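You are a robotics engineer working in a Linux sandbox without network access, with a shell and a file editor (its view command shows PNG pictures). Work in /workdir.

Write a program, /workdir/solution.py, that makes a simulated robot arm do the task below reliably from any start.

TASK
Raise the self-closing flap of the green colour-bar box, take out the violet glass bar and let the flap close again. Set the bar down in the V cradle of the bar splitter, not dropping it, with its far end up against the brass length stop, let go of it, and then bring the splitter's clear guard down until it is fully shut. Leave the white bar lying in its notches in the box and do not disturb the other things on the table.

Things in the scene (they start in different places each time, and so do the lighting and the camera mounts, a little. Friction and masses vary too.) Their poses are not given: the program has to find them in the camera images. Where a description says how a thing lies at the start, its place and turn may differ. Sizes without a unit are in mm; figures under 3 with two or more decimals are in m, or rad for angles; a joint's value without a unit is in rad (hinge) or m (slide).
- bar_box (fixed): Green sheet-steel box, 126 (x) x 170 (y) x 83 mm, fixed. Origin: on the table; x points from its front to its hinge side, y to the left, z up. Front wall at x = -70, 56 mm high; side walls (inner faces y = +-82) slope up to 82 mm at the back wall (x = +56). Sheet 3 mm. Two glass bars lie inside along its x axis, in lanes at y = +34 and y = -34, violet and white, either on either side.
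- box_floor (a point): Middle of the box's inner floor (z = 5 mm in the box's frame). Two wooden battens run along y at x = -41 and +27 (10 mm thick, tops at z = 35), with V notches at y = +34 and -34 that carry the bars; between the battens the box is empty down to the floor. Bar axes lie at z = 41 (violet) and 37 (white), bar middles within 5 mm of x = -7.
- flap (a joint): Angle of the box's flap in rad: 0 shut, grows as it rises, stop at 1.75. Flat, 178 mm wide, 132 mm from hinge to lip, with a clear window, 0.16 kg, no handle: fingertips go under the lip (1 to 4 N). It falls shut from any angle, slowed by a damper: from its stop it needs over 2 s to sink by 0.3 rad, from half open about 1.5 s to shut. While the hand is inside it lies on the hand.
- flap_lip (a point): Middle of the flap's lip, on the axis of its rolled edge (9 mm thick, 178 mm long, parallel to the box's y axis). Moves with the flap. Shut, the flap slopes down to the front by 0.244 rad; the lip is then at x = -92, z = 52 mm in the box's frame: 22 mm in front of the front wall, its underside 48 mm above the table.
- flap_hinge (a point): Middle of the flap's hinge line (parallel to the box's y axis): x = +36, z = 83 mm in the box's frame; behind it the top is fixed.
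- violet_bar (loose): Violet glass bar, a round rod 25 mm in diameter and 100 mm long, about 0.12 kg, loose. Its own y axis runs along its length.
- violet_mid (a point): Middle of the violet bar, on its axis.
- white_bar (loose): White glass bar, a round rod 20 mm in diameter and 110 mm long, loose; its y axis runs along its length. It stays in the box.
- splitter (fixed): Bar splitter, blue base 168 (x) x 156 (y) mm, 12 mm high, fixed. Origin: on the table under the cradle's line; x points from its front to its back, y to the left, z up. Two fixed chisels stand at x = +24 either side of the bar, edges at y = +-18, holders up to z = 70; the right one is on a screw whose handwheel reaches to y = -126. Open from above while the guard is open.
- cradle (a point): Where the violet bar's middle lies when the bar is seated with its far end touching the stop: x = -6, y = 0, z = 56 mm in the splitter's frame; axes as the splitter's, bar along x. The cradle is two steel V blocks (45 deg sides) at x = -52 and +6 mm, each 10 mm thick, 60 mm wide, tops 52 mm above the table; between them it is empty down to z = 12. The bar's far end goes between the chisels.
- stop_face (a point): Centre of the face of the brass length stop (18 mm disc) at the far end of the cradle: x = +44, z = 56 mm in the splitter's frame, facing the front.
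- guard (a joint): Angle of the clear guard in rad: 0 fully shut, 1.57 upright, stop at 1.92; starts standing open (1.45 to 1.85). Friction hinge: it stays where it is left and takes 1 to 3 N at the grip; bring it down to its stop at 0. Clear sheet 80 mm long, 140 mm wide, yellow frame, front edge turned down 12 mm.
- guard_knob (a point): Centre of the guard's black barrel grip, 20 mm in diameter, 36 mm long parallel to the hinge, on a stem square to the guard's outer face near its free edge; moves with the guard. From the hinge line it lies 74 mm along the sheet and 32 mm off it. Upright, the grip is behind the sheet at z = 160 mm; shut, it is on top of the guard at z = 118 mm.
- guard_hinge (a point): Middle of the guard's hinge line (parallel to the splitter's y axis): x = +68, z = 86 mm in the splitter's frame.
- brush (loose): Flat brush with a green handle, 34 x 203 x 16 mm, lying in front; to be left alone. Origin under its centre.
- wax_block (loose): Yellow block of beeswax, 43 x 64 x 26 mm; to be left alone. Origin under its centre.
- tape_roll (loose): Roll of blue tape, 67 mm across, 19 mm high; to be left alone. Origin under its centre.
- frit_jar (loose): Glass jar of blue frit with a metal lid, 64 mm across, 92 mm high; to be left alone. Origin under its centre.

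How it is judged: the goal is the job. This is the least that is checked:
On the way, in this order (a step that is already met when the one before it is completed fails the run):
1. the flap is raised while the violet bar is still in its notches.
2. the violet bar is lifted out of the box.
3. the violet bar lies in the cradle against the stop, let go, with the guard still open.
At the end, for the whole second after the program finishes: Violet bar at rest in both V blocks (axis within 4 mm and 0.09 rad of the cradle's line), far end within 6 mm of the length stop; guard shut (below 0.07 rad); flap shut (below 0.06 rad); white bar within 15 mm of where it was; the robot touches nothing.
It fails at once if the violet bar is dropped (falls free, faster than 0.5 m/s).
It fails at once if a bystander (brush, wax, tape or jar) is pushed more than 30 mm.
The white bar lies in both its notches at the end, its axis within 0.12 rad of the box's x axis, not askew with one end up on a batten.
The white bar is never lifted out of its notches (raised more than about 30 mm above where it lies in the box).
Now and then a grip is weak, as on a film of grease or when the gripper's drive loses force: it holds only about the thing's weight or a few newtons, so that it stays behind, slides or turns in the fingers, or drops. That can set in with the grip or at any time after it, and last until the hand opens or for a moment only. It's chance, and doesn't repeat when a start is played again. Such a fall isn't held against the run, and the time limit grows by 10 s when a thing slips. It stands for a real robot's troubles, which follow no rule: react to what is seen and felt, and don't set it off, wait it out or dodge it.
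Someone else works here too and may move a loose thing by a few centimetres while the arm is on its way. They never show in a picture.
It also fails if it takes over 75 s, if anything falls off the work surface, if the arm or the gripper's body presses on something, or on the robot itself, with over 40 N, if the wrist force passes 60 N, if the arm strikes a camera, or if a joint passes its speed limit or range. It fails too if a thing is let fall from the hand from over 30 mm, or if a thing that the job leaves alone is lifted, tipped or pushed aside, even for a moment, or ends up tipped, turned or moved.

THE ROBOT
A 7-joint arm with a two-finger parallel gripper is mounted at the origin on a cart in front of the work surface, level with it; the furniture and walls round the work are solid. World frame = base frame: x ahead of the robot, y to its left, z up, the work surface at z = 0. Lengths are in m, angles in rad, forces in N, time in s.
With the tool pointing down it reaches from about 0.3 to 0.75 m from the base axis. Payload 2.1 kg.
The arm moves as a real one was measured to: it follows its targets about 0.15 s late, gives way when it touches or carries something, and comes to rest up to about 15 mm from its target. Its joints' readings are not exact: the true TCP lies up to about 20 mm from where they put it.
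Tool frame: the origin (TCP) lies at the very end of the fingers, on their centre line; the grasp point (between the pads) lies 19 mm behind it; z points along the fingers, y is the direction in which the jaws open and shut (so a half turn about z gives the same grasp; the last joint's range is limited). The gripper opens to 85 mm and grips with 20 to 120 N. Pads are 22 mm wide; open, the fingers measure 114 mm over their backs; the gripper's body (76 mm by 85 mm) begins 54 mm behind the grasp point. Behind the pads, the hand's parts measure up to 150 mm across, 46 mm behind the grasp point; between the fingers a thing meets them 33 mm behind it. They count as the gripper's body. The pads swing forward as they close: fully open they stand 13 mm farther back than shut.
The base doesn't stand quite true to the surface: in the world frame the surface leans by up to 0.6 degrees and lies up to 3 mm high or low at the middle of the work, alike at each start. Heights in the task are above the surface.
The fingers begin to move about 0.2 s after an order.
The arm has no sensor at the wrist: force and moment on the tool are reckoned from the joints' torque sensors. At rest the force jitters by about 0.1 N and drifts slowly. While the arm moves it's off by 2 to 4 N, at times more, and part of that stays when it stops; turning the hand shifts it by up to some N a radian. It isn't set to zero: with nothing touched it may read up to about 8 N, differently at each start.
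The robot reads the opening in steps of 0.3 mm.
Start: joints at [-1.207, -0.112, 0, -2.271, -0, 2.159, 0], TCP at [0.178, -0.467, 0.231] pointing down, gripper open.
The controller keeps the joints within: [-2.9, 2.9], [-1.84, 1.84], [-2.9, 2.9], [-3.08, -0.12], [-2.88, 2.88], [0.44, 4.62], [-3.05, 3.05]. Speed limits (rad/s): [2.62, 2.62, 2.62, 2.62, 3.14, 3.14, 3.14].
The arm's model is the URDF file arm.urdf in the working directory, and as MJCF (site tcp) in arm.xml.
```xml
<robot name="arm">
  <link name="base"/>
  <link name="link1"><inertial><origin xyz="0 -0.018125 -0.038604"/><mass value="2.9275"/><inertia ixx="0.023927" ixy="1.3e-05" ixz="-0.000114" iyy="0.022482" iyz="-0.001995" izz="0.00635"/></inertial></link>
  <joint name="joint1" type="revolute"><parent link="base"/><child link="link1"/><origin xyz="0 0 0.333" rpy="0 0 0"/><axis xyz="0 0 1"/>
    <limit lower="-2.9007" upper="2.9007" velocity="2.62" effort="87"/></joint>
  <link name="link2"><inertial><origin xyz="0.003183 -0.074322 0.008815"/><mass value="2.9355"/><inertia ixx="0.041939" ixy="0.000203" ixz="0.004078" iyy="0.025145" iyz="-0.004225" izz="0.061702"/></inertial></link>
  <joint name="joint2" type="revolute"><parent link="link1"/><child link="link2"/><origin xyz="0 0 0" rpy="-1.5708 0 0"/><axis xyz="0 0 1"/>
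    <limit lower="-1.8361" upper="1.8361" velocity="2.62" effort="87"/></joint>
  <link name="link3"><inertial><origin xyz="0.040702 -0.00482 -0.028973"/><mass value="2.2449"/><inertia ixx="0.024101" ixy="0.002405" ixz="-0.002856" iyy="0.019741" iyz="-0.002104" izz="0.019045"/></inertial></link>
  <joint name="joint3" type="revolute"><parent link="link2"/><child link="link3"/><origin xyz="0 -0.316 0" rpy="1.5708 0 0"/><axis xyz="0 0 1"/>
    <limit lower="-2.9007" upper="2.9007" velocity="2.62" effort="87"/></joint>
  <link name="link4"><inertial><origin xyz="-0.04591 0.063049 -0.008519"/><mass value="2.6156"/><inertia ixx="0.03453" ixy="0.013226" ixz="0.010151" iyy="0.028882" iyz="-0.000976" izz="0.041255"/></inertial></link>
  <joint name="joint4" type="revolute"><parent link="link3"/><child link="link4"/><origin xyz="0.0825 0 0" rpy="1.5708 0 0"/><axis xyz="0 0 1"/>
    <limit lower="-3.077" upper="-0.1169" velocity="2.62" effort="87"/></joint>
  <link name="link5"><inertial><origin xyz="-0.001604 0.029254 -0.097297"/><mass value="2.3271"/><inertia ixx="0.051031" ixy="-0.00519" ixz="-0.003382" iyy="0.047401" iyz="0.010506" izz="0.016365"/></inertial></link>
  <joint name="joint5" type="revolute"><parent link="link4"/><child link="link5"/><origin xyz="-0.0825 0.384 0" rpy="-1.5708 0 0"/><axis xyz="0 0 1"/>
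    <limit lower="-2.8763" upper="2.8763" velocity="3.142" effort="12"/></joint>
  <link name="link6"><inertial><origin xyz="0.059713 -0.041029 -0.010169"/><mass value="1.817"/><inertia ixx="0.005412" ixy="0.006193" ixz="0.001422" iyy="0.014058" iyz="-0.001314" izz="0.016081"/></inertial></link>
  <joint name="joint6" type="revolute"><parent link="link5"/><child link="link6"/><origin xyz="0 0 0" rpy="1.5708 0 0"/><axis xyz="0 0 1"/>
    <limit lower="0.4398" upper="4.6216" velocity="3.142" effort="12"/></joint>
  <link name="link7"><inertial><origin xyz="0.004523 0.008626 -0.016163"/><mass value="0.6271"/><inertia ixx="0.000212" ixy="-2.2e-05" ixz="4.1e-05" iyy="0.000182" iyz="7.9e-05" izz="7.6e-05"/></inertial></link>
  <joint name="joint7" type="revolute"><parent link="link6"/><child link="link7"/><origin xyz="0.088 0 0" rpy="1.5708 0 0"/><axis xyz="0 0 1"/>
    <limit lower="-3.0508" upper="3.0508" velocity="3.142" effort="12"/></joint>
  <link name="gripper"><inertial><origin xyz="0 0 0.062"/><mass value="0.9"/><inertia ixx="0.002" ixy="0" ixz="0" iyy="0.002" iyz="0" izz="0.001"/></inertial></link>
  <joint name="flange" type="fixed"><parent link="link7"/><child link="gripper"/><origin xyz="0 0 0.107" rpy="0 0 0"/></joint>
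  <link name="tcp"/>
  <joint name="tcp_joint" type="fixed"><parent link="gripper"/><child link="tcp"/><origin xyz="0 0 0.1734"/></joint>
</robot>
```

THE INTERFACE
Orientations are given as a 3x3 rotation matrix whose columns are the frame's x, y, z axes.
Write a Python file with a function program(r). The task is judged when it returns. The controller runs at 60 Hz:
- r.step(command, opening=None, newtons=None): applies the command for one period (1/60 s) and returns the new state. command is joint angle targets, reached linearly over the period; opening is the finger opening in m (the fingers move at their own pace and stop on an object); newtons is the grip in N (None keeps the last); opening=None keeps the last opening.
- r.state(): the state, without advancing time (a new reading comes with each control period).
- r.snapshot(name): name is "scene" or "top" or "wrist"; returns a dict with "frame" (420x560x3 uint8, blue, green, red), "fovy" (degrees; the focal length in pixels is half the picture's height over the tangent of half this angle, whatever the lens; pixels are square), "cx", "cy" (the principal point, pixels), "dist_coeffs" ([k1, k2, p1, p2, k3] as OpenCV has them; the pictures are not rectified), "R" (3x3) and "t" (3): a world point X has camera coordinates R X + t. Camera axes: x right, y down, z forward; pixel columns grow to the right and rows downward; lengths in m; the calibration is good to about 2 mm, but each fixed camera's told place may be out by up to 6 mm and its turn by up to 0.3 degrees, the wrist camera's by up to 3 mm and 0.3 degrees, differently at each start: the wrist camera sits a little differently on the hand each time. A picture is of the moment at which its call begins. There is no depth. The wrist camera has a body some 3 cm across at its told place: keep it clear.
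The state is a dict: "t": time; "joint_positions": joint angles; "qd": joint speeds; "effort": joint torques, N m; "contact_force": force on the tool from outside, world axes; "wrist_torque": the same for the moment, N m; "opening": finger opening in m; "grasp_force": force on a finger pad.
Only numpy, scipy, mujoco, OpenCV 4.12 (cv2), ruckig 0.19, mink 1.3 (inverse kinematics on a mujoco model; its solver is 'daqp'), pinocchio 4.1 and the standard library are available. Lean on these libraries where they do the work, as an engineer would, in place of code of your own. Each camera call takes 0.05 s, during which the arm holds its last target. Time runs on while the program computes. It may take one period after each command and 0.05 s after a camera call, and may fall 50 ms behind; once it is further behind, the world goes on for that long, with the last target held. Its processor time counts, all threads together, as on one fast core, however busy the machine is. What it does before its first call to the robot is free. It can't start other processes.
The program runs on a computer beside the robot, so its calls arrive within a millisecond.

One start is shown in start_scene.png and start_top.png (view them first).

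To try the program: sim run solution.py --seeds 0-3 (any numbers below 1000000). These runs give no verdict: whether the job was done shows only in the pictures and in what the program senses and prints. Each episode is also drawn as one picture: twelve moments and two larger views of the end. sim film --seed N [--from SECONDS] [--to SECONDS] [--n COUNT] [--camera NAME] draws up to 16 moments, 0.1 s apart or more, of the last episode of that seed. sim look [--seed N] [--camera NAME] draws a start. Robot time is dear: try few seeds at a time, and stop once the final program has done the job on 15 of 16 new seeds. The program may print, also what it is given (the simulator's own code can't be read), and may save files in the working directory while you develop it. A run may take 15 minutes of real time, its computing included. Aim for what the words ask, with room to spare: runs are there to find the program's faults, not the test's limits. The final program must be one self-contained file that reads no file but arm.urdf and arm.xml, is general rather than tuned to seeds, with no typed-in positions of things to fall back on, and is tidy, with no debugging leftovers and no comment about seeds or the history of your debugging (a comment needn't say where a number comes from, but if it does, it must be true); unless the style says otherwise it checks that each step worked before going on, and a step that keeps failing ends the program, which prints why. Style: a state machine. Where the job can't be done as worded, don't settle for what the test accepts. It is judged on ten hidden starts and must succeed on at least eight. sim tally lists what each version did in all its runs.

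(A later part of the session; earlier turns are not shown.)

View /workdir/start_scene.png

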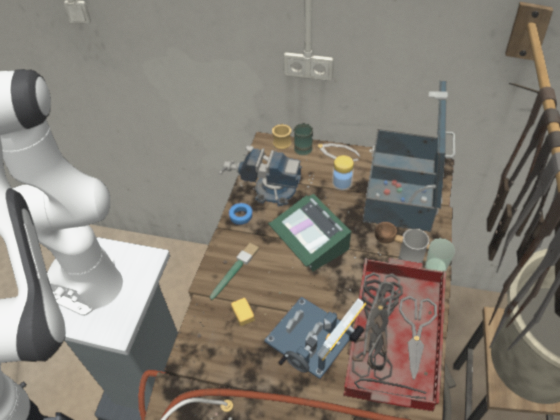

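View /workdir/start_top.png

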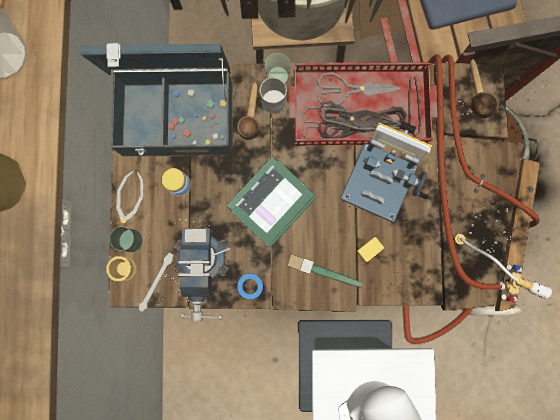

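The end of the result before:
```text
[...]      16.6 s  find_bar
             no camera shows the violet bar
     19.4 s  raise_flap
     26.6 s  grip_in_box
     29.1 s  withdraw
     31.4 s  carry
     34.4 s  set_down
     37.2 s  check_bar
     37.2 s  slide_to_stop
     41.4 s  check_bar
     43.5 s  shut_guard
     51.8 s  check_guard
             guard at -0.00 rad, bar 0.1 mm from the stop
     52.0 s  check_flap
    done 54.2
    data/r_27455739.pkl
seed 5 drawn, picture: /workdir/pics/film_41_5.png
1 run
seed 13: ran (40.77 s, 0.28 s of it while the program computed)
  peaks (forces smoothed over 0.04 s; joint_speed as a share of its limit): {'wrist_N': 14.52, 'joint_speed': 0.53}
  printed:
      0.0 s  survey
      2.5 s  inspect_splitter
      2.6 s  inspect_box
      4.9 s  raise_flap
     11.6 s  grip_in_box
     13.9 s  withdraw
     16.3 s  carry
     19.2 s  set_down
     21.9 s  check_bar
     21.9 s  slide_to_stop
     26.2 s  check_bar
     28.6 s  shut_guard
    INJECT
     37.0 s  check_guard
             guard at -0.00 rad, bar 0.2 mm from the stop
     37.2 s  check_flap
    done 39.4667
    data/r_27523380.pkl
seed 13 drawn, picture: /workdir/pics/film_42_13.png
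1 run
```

```bash
cd /workdir && cat solution.py && sim tally | tail -30
```

```text
"""Take the violet bar out of the flap box, seat it in the splitter and shut the guard.

The top camera finds the two fixtures roughly. Before each close move the wrist camera
fits their edges, so that the errors of the joint readings cancel. The job itself is the
state machine in Job. Poses are 4x4 matrices in m; fixture geometry is written in mm.
"""
from collections import Counter, deque, namedtuple
from itertools import product

import cv2
import mink
import mujoco
import numpy as np
from ruckig import InputParameter, Ruckig, Trajectory
from scipy.interpolate import CubicSpline, PchipInterpolator
from scipy.optimize import least_squares
from scipy.spatial.transform import Rotation

cv2.setNumThreads(1)

DT = 1 / 60
MM = 1e-3
X, Y, Z = np.eye(3)


class Failure(Exception):
    """The job cannot go on."""


# ---------------------------------------------------------------- geometry

def pose(p=(0, 0, 0), rotvec=(0, 0, 0)):
    T = np.eye(4)
    T[:3, :3] = Rotation.from_rotvec(rotvec).as_matrix()
    T[:3, 3] = p
    return T


def apply(T, points):
    return points @ T[:3, :3].T + T[:3, 3]


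def unit(v):
    return v / np.linalg.norm(v, axis=-1, keepdims=True)


def pitched(x, y, z, pitch=0.0):
    """A pose in a fixture's frame (mm), its front end raised by pitch degrees."""
    return pose(np.array([x, y, z]) * MM, np.radians(pitch) * Y)


def hand(x, y, z, tilt=0.0, heading=0.0):
    """TCP pose in a fixture's frame (mm, degrees), with the camera on the front side.
    tilt leans the hand to the front, so that the fingers point down and to the back;
    heading skews them sideways until they point that way when seen from above."""
    skew = np.arctan(np.sin(np.radians(tilt)) * np.tan(np.radians(heading)))
    return pitched(x, y, z, -tilt) @ pose(rotvec=(np.pi + skew) * X)


def local(frame, T):
    return np.linalg.inv(frame) @ T


def along(centre, axis):
    """The pose at centre whose x is axis and whose y is level."""
    T = pose(centre)
    side = unit(np.cross(Z, axis))
    T[:3, :3] = np.column_stack([axis, side, np.cross(axis, side)])
    return T


# ---------------------------------------------------------------- arm

class Arm:
    """Cartesian moves on a soft arm, with feed-forward for its damping and friction."""

    # A model of the arm's impedance that matches recorded moves, in the joints and at the flange.
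    JOINT_STIFFNESS = np.diag([40.0, 30, 50, 25, 35, 25, 10])
    JOINT_DAMPING = np.diag([4.7, 3.2, 5.0, 4.5, 3.2, 2.0, 1.0])
    FLANGE_STIFFNESS = np.diag([730.0] * 3 + [14.0] * 3)
    FLANGE_DAMPING = np.diag([37.0] * 3 + [1.7] * 3)
    FRICTION = np.array([0.78, 1.45, 0.77, 0.94, 0.77, 0.87, 0.47])
    STEADY_TORQUE = np.array([-0.2, -1.5, -0.25, 0.75, 0, 0, 0])
    DELAY_STEPS = 4
    # True joint angles less their readings, fitted to wrist pictures of the fixtures.
    JOINT_OFFSETS = np.array([0.7, 4.2, 11.6, -4.4, 23.3, -15.4, -7.6]) * 1e-3
    JOINT_SPEED = 1.4
    JOINT_ACCELERATION = 8.0

    def __init__(self, robot):
        self.model = mujoco.MjModel.from_xml_path("arm.xml")
        self.data = mujoco.MjData(self.model)
        self.config = mink.Configuration(self.model)
        self.reach = mink.FrameTask("tcp", "site", position_cost=1.0, orientation_cost=0.3)
        # Keeps the arm near its upright plane and the wrist from flipping over.
        self.posture = mink.PostureTask(self.model, np.array([1.5, 0, 1.5, 0, 5, 0, 0]) * 1e-3)
        self.limits = [mink.ConfigurationLimit(self.model, min_distance_from_limits=0.08)]
        self.robot = robot
        self.state = robot.state()
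        self.q = self.joints
        self.history = deque([self.q] * (self.DELAY_STEPS + 1), self.DELAY_STEPS + 1)
        self.trim = np.zeros(7)
        self.forces = deque([self.state["contact_force"]], 6)

    @property
    def force(self):
        return np.mean(self.forces, axis=0)

    @property
    def joints(self):
        return self.state["joint_positions"] + self.JOINT_OFFSETS

    @property
    def opening(self):
        return self.state["opening"] / MM

    @property
    def tcp(self):
        return self.fk(self.joints)

    @property
    def target(self):
        return self.fk(self.q)

    def fk(self, q):
        self.data.qpos[:] = q
        mujoco.mj_kinematics(self.model, self.data)
        T = np.eye(4)
        T[:3, :3] = self.data.site_xmat[0].reshape(3, 3)
        T[:3, 3] = self.data.site_xpos[0]
        return T

    def ik(self, T, seed, keep_posture=False):
        """Joint angles for T near seed, in the best posture unless seed's is to be kept."""
        tasks = [self.reach] if keep_posture else [self.reach, self.posture]
        self.config.update(seed)
        self.reach.set_target(mink.SE3.from_matrix(T))
        self.posture.set_target(np.r_[np.arctan2(T[1, 3], T[0, 3]), np.zeros(6)])
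        for _ in range(30):
            v = mink.solve_ik(self.config, tasks, 1.0, "daqp", damping=3e-5, limits=self.limits)
            self.config.integrate_inplace(v, min(1.0, 0.2 / (np.abs(v).max() + 1e-9)))
            if np.abs(v).max() < 2e-3:
                break
        if np.linalg.norm(self.reach.compute_error(self.config)[:3]) > 3 * MM:
            raise Failure(f"the point {np.round(T[:3, 3], 3)} is out of reach")
        return self.config.q.copy()

    def step(self, qd=np.zeros(7), qdd=np.zeros(7), soft=False, **fingers):
        """One period towards self.q. A soft step does not fight a position error."""
        model, data = self.model, self.data
        data.qpos[:] = self.q
        mujoco.mj_forward(model, data)
        J, inertial = np.zeros((6, 7)), np.zeros(7)
        flange = model.body("gripper").id
        mujoco.mj_jacBody(model, data, J[:3], J[3:], flange)
        mujoco.mj_mulM(model, data, inertial, qdd)
        stiffness = self.JOINT_STIFFNESS + J.T @ self.FLANGE_STIFFNESS @ J
        damping = self.JOINT_DAMPING + J.T @ self.FLANGE_DAMPING @ J

        error = np.zeros(7) if soft else self.history[0] - self.joints
        self.trim += DT * (2.0 * stiffness @ error - 1.5 * self.trim)
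        self.trim = np.clip(self.trim, -1.5 * self.FRICTION, 1.5 * self.FRICTION)
        torque = (inertial + damping @ qd + self.STEADY_TORQUE + self.trim
                  + self.FRICTION * np.tanh(qd / 0.015 + error / 0.005))
        command = self.q + np.linalg.solve(stiffness, torque) + 0.3 * error
        self.state = self.robot.step(command - self.JOINT_OFFSETS, **fingers)
        self.history.append(self.q)
        self.forces.append(self.state["contact_force"])

    def look(self):
        """A wrist picture, its pose corrected for the joint offsets."""
        self.state = self.robot.state()
        correction = self.fk(self.state["joint_positions"]) @ np.linalg.inv(self.tcp)
        return View(self.robot.snapshot("wrist"), correction)

    def wait(self, seconds):
        for _ in range(round(seconds / DT)):
            self.step()

    def settle(self):
        for i in range(40):
            self.step()
            off = np.linalg.norm(self.tcp[:3, 3] - self.target[:3, 3])
            if i > 7 and off < 1.5 * MM and np.abs(self.state["qd"]).max() < 0.015:
                break

    def relax(self):
        """Take the pose the arm is really in as its target."""
        self.q = self.joints
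        self.history.extend([self.q] * self.history.maxlen)
        self.trim[:] = 0
        self.wait(0.2)

    def set_fingers(self, opening, newtons=None):
        """Order an opening (mm) without waiting for it."""
        self.step(opening=opening * MM, newtons=newtons)

    def work_fingers(self, opening, newtons=None):
        """Grip or let go gently, and wait until the fingers have stopped."""
        start = self.opening
        readings = deque(maxlen=8)
        for i in range(150):
            ordered = start + np.clip(opening - start, -1.2 * i, 1.2 * i)
            self.step(soft=True, opening=ordered * MM, newtons=newtons)
            readings.append(self.opening)
            if i > 22 and np.ptp(readings) < 0.4:
                break
        self.step(soft=True, opening=opening * MM)

    def press(self, T, newtons, speed=0.02):
        """Creep towards T until something pushes back, then ease off. True on contact."""
        rest = self.force
        way = unit(T[:3, 3] - self.tcp[:3, 3])

        def pushed_back():
            return (rest - self.force) @ way > newtons

        if not self.move(T, speed=speed, until=pushed_back):
            return True
        for _ in range(15):
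            self.step()
            touched = pushed_back()
            if touched:
                break
        self.relax()
        return touched

    def move(self, *poses, speed=0.3, newtons=22.0, until=None):
        """Pass smoothly through the poses. Returns False if the move was cut short,
        by until() or by a force of over newtons."""
        start = self.target
        knots = np.array([
            np.r_[T[:3, 3], 0.2 * Rotation.from_matrix(T[:3, :3] @ start[:3, :3].T).as_rotvec()]
            for T in (start, *poses)])
        length = np.r_[0, np.cumsum(np.linalg.norm(np.diff(knots, axis=0), axis=1) + 1e-4)]
        curve = PchipInterpolator(length, knots)

        def pose_at(s):
            knot = curve(s)
            T = pose(knot[:3], knot[3:] / 0.2)
            T[:3, :3] = T[:3, :3] @ start[:3, :3]
            return T

        short = length[-1] < 60 * MM    # too short to rearrange the elbow on the way
        samples, joints = [0.0], [self.q]
        for s in np.linspace(0, length[-1], int(np.clip(length[-1] / 0.012, 3, 30)))[1:]:
            goal = self.ik(pose_at(s), joints[-1], keep_posture=short)
            # Where the elbow swings far, extra samples keep the hand on its path.
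            for left in range(int(np.abs(goal - joints[-1]).max() / 0.12) + 1, 1, -1):
                samples.append(samples[-1] + (s - samples[-1]) / left)
                seed = joints[-1] + (goal - joints[-1]) / left
                joints.append(self.ik(pose_at(samples[-1]), seed, keep_posture=True))
            samples.append(s)
            joints.append(goal)
        return self._follow(joints, np.diff(samples) / speed, newtons, until)

    def swing(self, T):
        """A long move through free space, straight in the joints."""
        goal = self.ik(T, self.q + np.r_[np.arctan2(T[1, 3], T[0, 3]) - self.q[0], np.zeros(6)])
        return self._follow([self.q, goal], DT)

    def _follow(self, joints, intervals, newtons=22.0, until=None):
        """Run through joint samples, intervals seconds apart unless a joint needs longer."""
        strides = np.diff(joints, axis=0)
        bends = np.abs(np.diff(strides, axis=0)).max(axis=1)
        bends = np.maximum(np.r_[0, bends], np.r_[bends, 0])
        durations = np.sqrt(intervals ** 2 + (np.abs(strides).max(axis=1) / self.JOINT_SPEED) ** 2
                            + bends / self.JOINT_ACCELERATION)
        path = CubicSpline(np.r_[0, np.cumsum(durations)], joints)
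        limits = InputParameter(1)
        limits.current_position, limits.target_position = [0.0], [path.x[-1]]
        limits.max_velocity, limits.max_acceleration, limits.max_jerk = [1.0], [3.5], [25.0]
        timing = Trajectory(1)
        Ruckig(1).calculate(limits, timing)
        times = np.arange(-1, timing.duration / DT + 2) * DT
        q = path([timing.at_time(t)[0][0] for t in np.clip(times, 0, timing.duration)])
        qd = np.gradient(q, DT, axis=0)
        qdd = np.clip(np.gradient(qd, DT, axis=0), -6, 6)

        rest = self.force
        for k in range(1, len(q)):
            self.q = q[k]
            self.step(qd[k], qdd[k])
            if np.linalg.norm(self.force - rest) > newtons or (until and until()):
                self.relax()
                return False
        return True


# ---------------------------------------------------------------- vision

# Weights on blue, green and red that make a colour stand out from wood, steel and white.
GREEN = np.array([-0.5, 1.0, -0.5])
BLUE = np.array([1.0, 0.0, -1.0])
YELLOW = np.array([-1.0, 0.5, 0.5])
GREY = np.full(3, 1 / 3)

FINGER_ROW = 248    # the fingers fill much of the wrist picture below this row


class View:
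    """One picture with its calibration."""

    def __init__(self, shot, correction=np.eye(4)):
        self.image = shot["frame"]
        self.focal = self.image.shape[0] / 2 / np.tan(np.radians(shot["fovy"]) / 2)
        self.centre = np.array([shot["cx"], shot["cy"]])
        self.distortion = np.array(shot["dist_coeffs"], float)
        self.R = shot["R"] @ correction[:3, :3]
        self.t = shot["R"] @ correction[:3, 3] + shot["t"]
        self.eye = -self.R.T @ self.t

    def project(self, points):
        p = points @ self.R.T + self.t
        xy = p[..., :2] / p[..., 2:]
        r2 = (xy ** 2).sum(axis=-1, keepdims=True)
        k1, k2, _, _, k3 = self.distortion
        return self.focal * xy * (1 + r2 * (k1 + r2 * (k2 + r2 * k3))) + self.centre

    def on_level(self, pixels, height):
        """Where the pixels' rays meet the horizontal plane at height."""
        xy = ((pixels - self.centre) / self.focal).reshape(-1, 1, 2)
        xy = cv2.undistortPoints(xy, np.eye(3), self.distortion).reshape(-1, 2)
        rays = np.c_[xy, np.ones(len(xy))] @ self.R
        return self.eye + rays * (height - self.eye[2]) / rays[:, 2:]

    def colours(self, pixels):
        """Colours at a two-dimensional array of pixel positions."""
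        return cv2.remap(self.image, pixels.astype(np.float32), None, cv2.INTER_LINEAR)


def find_fixture(view, height, layers, apart_from=None):
    """Rough pose of a fixture that is within reach and faces the robot, by template matching
    in a plan view at height (mm). A layer is a colour, the levels between which it comes
    to count, and rectangles (x from, x to, half width, weight) in mm."""
    cell = 4 * MM
    xs, ys = np.meshgrid(np.arange(0.25, 0.85, cell), np.arange(-0.6, 0.6, cell))
    plan = view.colours(view.project(np.dstack([xs, ys, np.full_like(xs, height * MM)])))
    possible = np.hypot(xs, ys) < 0.76
    if apart_from is not None:
        possible &= np.hypot(xs - apart_from[0, 3], ys - apart_from[1, 3]) > 0.15
    lit = plan.max(axis=2) > 60
    masks = [np.float32(lit * np.interp(plan @ colour, levels, (0, 1))) for colour, levels, _ in layers]
    u, v = np.mgrid[-35:36, -35:36][::-1] * cell / MM
    candidates = []
    for yaw in np.radians(np.arange(-88, 89, 4)):
        x, y = np.cos(yaw) * u + np.sin(yaw) * v, np.cos(yaw) * v - np.sin(yaw) * u
        score = 0
        for mask, (_, _, rectangles) in zip(masks, layers):
            template = np.zeros(x.shape, np.float32)
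            for x0, x1, half_width, weight in rectangles:
                template[(x > x0) & (x < x1) & (np.abs(y) < half_width)] = weight
            template /= template[template > 0].sum() * len(layers)
            score = score + cv2.filter2D(mask, -1, template, borderType=cv2.BORDER_CONSTANT)
        score *= possible
        best = score.argmax()
< truncated lines 357-749 >
...KS)
            return self.retry(self.inspect_box, "the box's edges are not found")
        self.box = box
        return self.raise_flap

    # ---- getting the bar out

    def raise_flap(self):
        # A bar that has slipped may stick out under the flap: hook the lip beside it.
        y = 0.0 if self.bar is None else -np.copysign(35, position(self.box, self.bar)[1])
        # Leaning this far, the hand has to lie in the arm's own upright plane.
        outward = self.box[:3, :3].T @ apply(self.box, on_flap(FLAP_LENGTH, y) * MM)
        heading = np.degrees(np.arctan2(outward[1], outward[0]))

        def under_lip(slope, gap=0.0):
            """The lip lies on the fingers' upper side, 19 mm from their tips."""
            tilt = np.interp(slope, (10, 82), (46, GRIP_TILT))
            fade = np.interp(slope, (50, 82), (1, 0))
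            lip = on_flap(FLAP_LENGTH, y * fade, slope, above=0)
            tips = lip - pitched(0, 0, 0, -tilt)[:3, :3] @ [15.5 + gap, 0, 19]
            return hand(*tips, tilt, heading * fade)

        self.arm.set_fingers(0, LIGHT_GRIP)
        self.go(self.box @ hand(-70, y, 130, 20, heading), self.box @ hand(-120, y, 85, 46, heading))
        self.arm.settle()
        near = fit_edges(self.arm.look(), BOX_FROM_FRONT, GREEN, self.box, 24)
        if near is None:    # the flap is propped ajar, or its edges are hidden
            near = self.box
        hooked = under_lip(FLAP_SHUT, gap=4)
        if not self.arm.move(near @ pitched(-24, 0, 22) @ hooked, near @ hooked, speed=0.09):
            self.go(self.box @ hand(-125, y, 85, 46, heading))
            return self.retry(self.raise_flap, "the way under the lip is blocked")
        self.arm.wait(0.1)
        self.go(*[(near if slope < 30 else self.box) @ under_lip(slope)
                  for slope in np.linspace(-8, 82, 7)], speed=0.14)
        self.arm.wait(0.1)
        return self.grip_in_box

    def grip_in_box(self):
        view = self.arm.look()
        if not flap_is_up(view, self.box):
            return self.retry(self.raise_flap, "the flap did not come up")
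        bar = locate_bar(view, self.box[2, 3] + 41 * MM)
        if bar is None or not self.in_box(bar):
            self.bar = None
            return self.retry(self.find_bar, "the violet bar is not in the box")
        x, y, z = position(self.box, bar)
        if abs(abs(y) - LANE) < 4 and abs(z - 41) < 14 and x > -20 and slant(self.box, bar) < 8:
            # The notches fix the bar's height and turn better than one picture does.
            in_lane = self.box @ pitched(x, np.copysign(LANE, y), 41)
            notched = fit_bar(view, in_lane, (10, 2, 0.5, 0.5, 0.5))
            bar = bar if notched is None else notched
        if slant(self.box, bar) > 40:
            raise Failure("the bar lies across the box, where the fingers cannot take it")
        self.bar = bar
        pitch = np.degrees(np.arcsin(-bar[2, 0]))
        self.hold = grip_at(max(GRIP_TILT, pitch + 12))
        grip = bar @ self.hold

        self.arm.set_fingers(BAR_OPENING)
        arrived = self.arm.move(backed_off(grip, 75), backed_off(grip, 40), grip, speed=0.2, newtons=15)
        self.arm.wait(0.15)
        if arrived and self.grip_bar():
            return self.withdraw
        self.arm.work_fingers(BAR_OPENING)
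        self.go(backed_off(grip, 70), self.box @ hand(-140, y, 130, 12), speed=0.15)
        return self.retry(self.find_bar, "the fingers missed the bar")

    def withdraw(self):
        # The bar's far end lies under the fixed top, so it leaves front end first. It rises
        # before it pitches, or the flap's lip would catch on the back of the hand.
        x0, y, z0 = position(self.box, self.bar)
        path = [(-6, 57, 1), (-8, 66, 13), (-32, 73, 13), (-75, 98, 13), (-150, 105, 10)]
        ahead = [(x, z, pitch) for x, z, pitch in path if x < x0 + 15 and z > z0 + 6] or path[-1:]
        poses = [self.box @ pitched(x, y, z, pitch) for x, z, pitch in ahead]
        if not self.arm.move(*[T @ self.hold for T in (raised(self.bar, 4), *poses)], speed=0.14):
            self.arm.wait(0.3)
            self.bar = self.held_bar()
            return self.retry(self.withdraw, "the hand caught on the way out of the box")
        if not self.holding_bar():
            return self.retry(self.find_bar, "the bar slipped out of the fingers")
        return self.carry

    # ---- seating the bar

    def carry(self):
        self.bar = None
        self.arm.move(self.splitter @ pitched(-70, 0, 108, 8) @ self.hold,
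                      self.splitter @ pitched(-19, 0, 102) @ self.hold,
                      speed=0.25, until=lambda: not self.holding_bar())
        self.arm.settle()
        if not self.holding_bar():
            return self.retry(self.find_bar, "the bar slipped out of the fingers")
        return self.set_down

    def set_down(self):
        view = self.arm.look()
        if not self.sight_splitter(view):
            return self.retry(self.carry, "the splitter's edges are not found")
        expected = self.held_bar()
        bar = fit_bar(view, expected, (20, 3, 6, 20, 1))
        if bar is None:
            return self.retry(self.carry, "the bar cannot be made out in the fingers")
        self.hold = local(bar, self.arm.tcp)
        # If the bar has turned further than the hand can make up for, the V blocks level it.
        tilt = np.degrees(np.arctan2(self.hold[0, 2], -self.hold[2, 2]))
        pitch = tilt - np.clip(tilt, -5, 32)
        tips = (pitched(0, 0, 0, pitch) @ self.hold)[0, 3] / MM
        # The bar comes down short of the stop, with the fingertips between the V blocks.
        x = np.clip(-12, FINGERTIP_RANGE[0] - tips, FINGERTIP_RANGE[1] - tips)
        if not -42 < x < -8 or abs(pitch) > 35:
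            raise Failure("the bar has shifted too far in the fingers to be set down")

        def at(z):
            return self.splitter @ pitched(x, 0, z, pitch) @ self.hold

        clear = CRADLE[2] + 5 + 40 * abs(np.tan(np.radians(pitch)))
        if self.arm.move(at(max(88, clear + 5)), at(clear), speed=0.07, newtons=7):
            self.arm.press(at(CRADLE[2] - 7), 12.0 if pitch else 3.5, speed=0.013)
        self.bar = self.held_bar()
        if self.holding_bar() and position(self.splitter, self.bar)[2] > clear:
            self.go(at(102), speed=0.1)
            self.arm.settle()
            return self.retry(self.set_down, "the bar came down on something above the cradle")
        self.arm.work_fingers(BAR_OPENING)
        return self.check_bar

    def check_bar(self):
        view = self.arm.look()
        self.sight_splitter(view)
        x = position(self.splitter, self.bar)[0]
        bar = fit_bar(view, self.splitter @ pitched(x, 0, CRADLE[2]), (15, 4, 0.5, 4, 4))
        if bar is None or not self.in_cradle(bar):
            return self.retry(self.find_bar, "the bar does not lie in the cradle")
        self.bar = bar
        if self.gap_to_stop(bar) > 1.3:
            self.trouble = "the bar does not reach the stop"
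            return self.slide_to_stop
        self.go(backed_off(self.arm.target, 35), self.splitter @ hand(-20, 0, 125, 8),
                self.splitter @ hand(-10, 0, 200, 8), self.over_splitter())
        return self.shut_guard

    def slide_to_stop(self):
        """Take the bar nearer its front end and move it up to the stop. It is carried just
        clear of the V blocks, in which it would wedge if it were dragged."""
        gap = self.gap_to_stop(self.bar)
        grip = grip_at()
        self.go(self.splitter @ pitched(FINGERTIP_RANGE[0] - grip[0, 3] / MM, 0, CRADLE[2]) @ grip,
                speed=0.08)
        self.arm.wait(0.15)
        self.arm.work_fingers(0, BAR_GRIP)
        self.arm.relax()
        start = self.arm.tcp

        def moved(x, z):
            return pose(self.splitter[:3, :3] @ [x, 0, z] * MM) @ start

        self.arm.move(moved(0, 2.5))
        self.arm.press(moved(min(gap + 5, LONGEST_SLIDE), 2.5), 5.0)
        advance = (position(self.splitter, self.arm.tcp) - position(self.splitter, start))[0]
        self.arm.move(moved(advance, 0.5))
        self.bar = self.bar @ pitched(advance, 0, 0)
        self.arm.work_fingers(BAR_OPENING)
        return self.check_bar

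    # ---- the guard

    def shut_guard(self):
        """Hold the barrel grip by its ends, so that it can turn between the pads."""
        def on_grip(angle):
            tilt = np.interp(angle, (0, 1.9), (18, 8))
            return self.splitter @ pitched(*on_guard(angle, 74, 32)) @ grip_at(tilt, depth=17)

        self.arm.set_fingers(WIDE_OPEN)
        self.travel(self.over_splitter(), 200)
        view = self.arm.look()
        self.sight_splitter(view)
        angle = guard_angle(view, self.splitter)
        self.arm.set_fingers(KNOB_OPENING)
        self.go(backed_off(on_grip(angle), 50))
        arrived = self.arm.move(on_grip(angle), speed=0.08, newtons=10)
        self.arm.settle()
        self.arm.work_fingers(0, LIGHT_GRIP)
        self.felt_stop = False
        if arrived and 31 < self.arm.opening < 41:
            if angle > 0.2:
                self.arm.move(*map(on_grip, np.linspace(angle, 0.12, 8)[1:]), speed=0.09)
            self.felt_stop = self.arm.press(on_grip(-0.25), 5.0)
            self.felt_stop &= position(on_grip(0), self.arm.tcp)[2] > -8
        self.arm.work_fingers(KNOB_OPENING)
        self.go(backed_off(self.arm.target, 45), self.splitter @ hand(-30, 0, 205, 12))
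        return self.check_guard

    def check_guard(self):
        self.arm.settle()
        view = self.arm.look()
        self.sight_splitter(view)
        angle = guard_angle(view, self.splitter)
        if not self.felt_stop or angle > 0.07:
            return self.retry(self.shut_guard, "the guard is not fully shut")
        bar = fit_bar(view, self.splitter @ pitched(*CRADLE), (15, 4, 0.5, 4, 4))
        if bar is None or not self.in_cradle(bar) or self.gap_to_stop(bar) > 5:
            raise Failure("the bar no longer lies against the stop under the shut guard")
        print(f"         guard at {angle:.2f} rad, bar {self.gap_to_stop(bar):.1f} mm from the stop")
        return self.check_flap

    def check_flap(self):
        self.travel(self.box @ hand(0, 0, 160, 6), 190)
        box = fit_edges(self.arm.look(), BOX_FROM_ABOVE, GREEN, self.box, 16)
        lip = pitched(*on_flap(FLAP_LENGTH, 0))
        if box is None or np.linalg.norm(position(self.box @ lip, box @ lip)) > 4:
            return self.retry(self.check_flap, "the flap has not fallen shut")
        return None

    # ---- after a slip

    def find_bar(self):
        self.arm.move(raised(self.arm.target, max(10, 130 - self.arm.target[2, 3] / MM)))
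        self.arm.set_fingers(WIDE_OPEN)
        middle = (self.box[:3, 3] + self.splitter[:3, 3]) / 2
        viewpoint = hand(-50, 0, 250) if self.visits[self.find_bar] % 2 else hand(10, 0, 330)
        self.travel(along(middle, unit(middle * [1, 1, 0])) @ viewpoint, 220)
        for camera in ("wrist", "top", "scene"):
            view = self.arm.look() if camera == "wrist" else View(self.robot.snapshot(camera))
            bar = locate_bar(view, 30 * MM)
            if bar is not None:
                self.bar = bar
                return self.raise_flap if self.in_box(bar) else self.grip_loose
        # Glare on the flap's window can hide a bar that has stayed in the box.
        lost_in_box = self.bar is not None and self.in_box(self.bar)
        return self.retry(self.raise_flap if lost_in_box else self.find_bar, "no camera shows the violet bar")

    def grip_loose(self):
        level = along(self.bar[:3, 3], unit(self.bar[:3, 0] * [1, 1, 0]))
        self.travel(level @ hand(10, 0, 170 - self.bar[2, 3] / MM, 6), 200)
        bar = locate_bar(self.arm.look(), self.bar[2, 3])
        if bar is None or self.in_box(bar):
            return self.retry(self.find_bar, "the bar is not where it was seen")
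        self.bar = bar
        if self.in_cradle(bar):
            self.arm.set_fingers(BAR_OPENING)
            self.go(self.splitter @ hand(-35, 0, 90, GRIP_TILT))
            return self.slide_to_stop

        def merit(option):
            x, tilt, roll = option
            points = apply(bar @ loose_grip(*option), HAND_POINTS)
            room = min(clearance(points, self.box, BOX_SOLIDS),
                       clearance(points, self.splitter, SPLITTER_SOLIDS))
            return min(room, 8) - 0.1 * abs(x) - 0.05 * abs(tilt - 10) - 0.3 * abs(roll)

        self.hold = loose_grip(*max(product((0, -14, 14), (10, -4, 24), (0, -10, 10)), key=merit))
        grip = bar @ self.hold
        self.arm.set_fingers(LOOSE_OPENING)
        self.go(backed_off(grip, 85))
        if not self.arm.move(backed_off(grip, 6), speed=0.05, newtons=9):
            return self.retry(self.find_bar, "the fingers cannot get down to the bar")
        self.arm.press(grip, 5.0)
        if not self.grip_bar(LOOSE_OPENING):
            self.arm.work_fingers(LOOSE_OPENING)
            return self.retry(self.find_bar, "the fingers missed the bar")
        self.arm.move(raised(self.arm.target, 115 - bar[2, 3] / MM), speed=0.15)
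        return self.carry


def program(r):
    try:
        Job(r).run()
    except Failure as reason:
        print(f"stopped: {reason}")
    else:
        print("done")
versions 1-7: 22 runs
version 8, dev_8.py: 1 runs, on seeds 8; peak wrist force 4 N, highest fall 0 mm, largest shift of a thing to be left alone 0 mm
version 9, dev_9.py: 1 runs, on seeds 9; peak wrist force 21 N, highest fall 63 mm, largest shift of a thing to be left alone 0 mm
version 10, dev_10.py: 1 runs, on seeds 10; peak wrist force 18 N, highest fall 7 mm, largest shift of a thing to be left alone 0 mm
version 11, dev_8.py: 1 runs, on seeds 8; peak wrist force 37 N, highest fall 6 mm, largest shift of a thing to be left alone 0 mm
version 12, dev_10.py: 1 runs, on seeds 10; peak wrist force 19 N, highest fall 5 mm, largest shift of a thing to be left alone 0 mm
version 13, dev_11.py: 1 runs, on seeds 11; peak wrist force 18 N, highest fall 52 mm, largest shift of a thing to be left alone 6 mm
version 14, dev_12.py: 1 runs, on seeds 12; peak wrist force 20 N, highest fall 24 mm, largest shift of a thing to be left alone 0 mm
version 15, dev_13.py: 1 runs, on seeds 13; peak wrist force 22 N, highest fall 0 mm, largest shift of a thing to be left alone 0 mm
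version 16, dev_8.py: 1 runs, on seeds 8; peak wrist force 23 N, highest fall 0 mm, largest shift of a thing to be left alone 0 mm
version 17, solution.py: 8 runs, on seeds 100-107; peak wrist force 21 N, highest fall 0 mm, largest shift of a thing to be left alone 0 mm
version 18, dev_5.py: 2 runs, on seeds 5,101; peak wrist force 19 N, highest fall 0 mm, largest shift of a thing to be left alone 0 mm
version 19, dev_13.py: 1 runs, on seeds 13; peak wrist force 14 N, highest fall 0 mm, largest shift of a thing to be left alone 0 mm
The program as it stands hasn't run.
```

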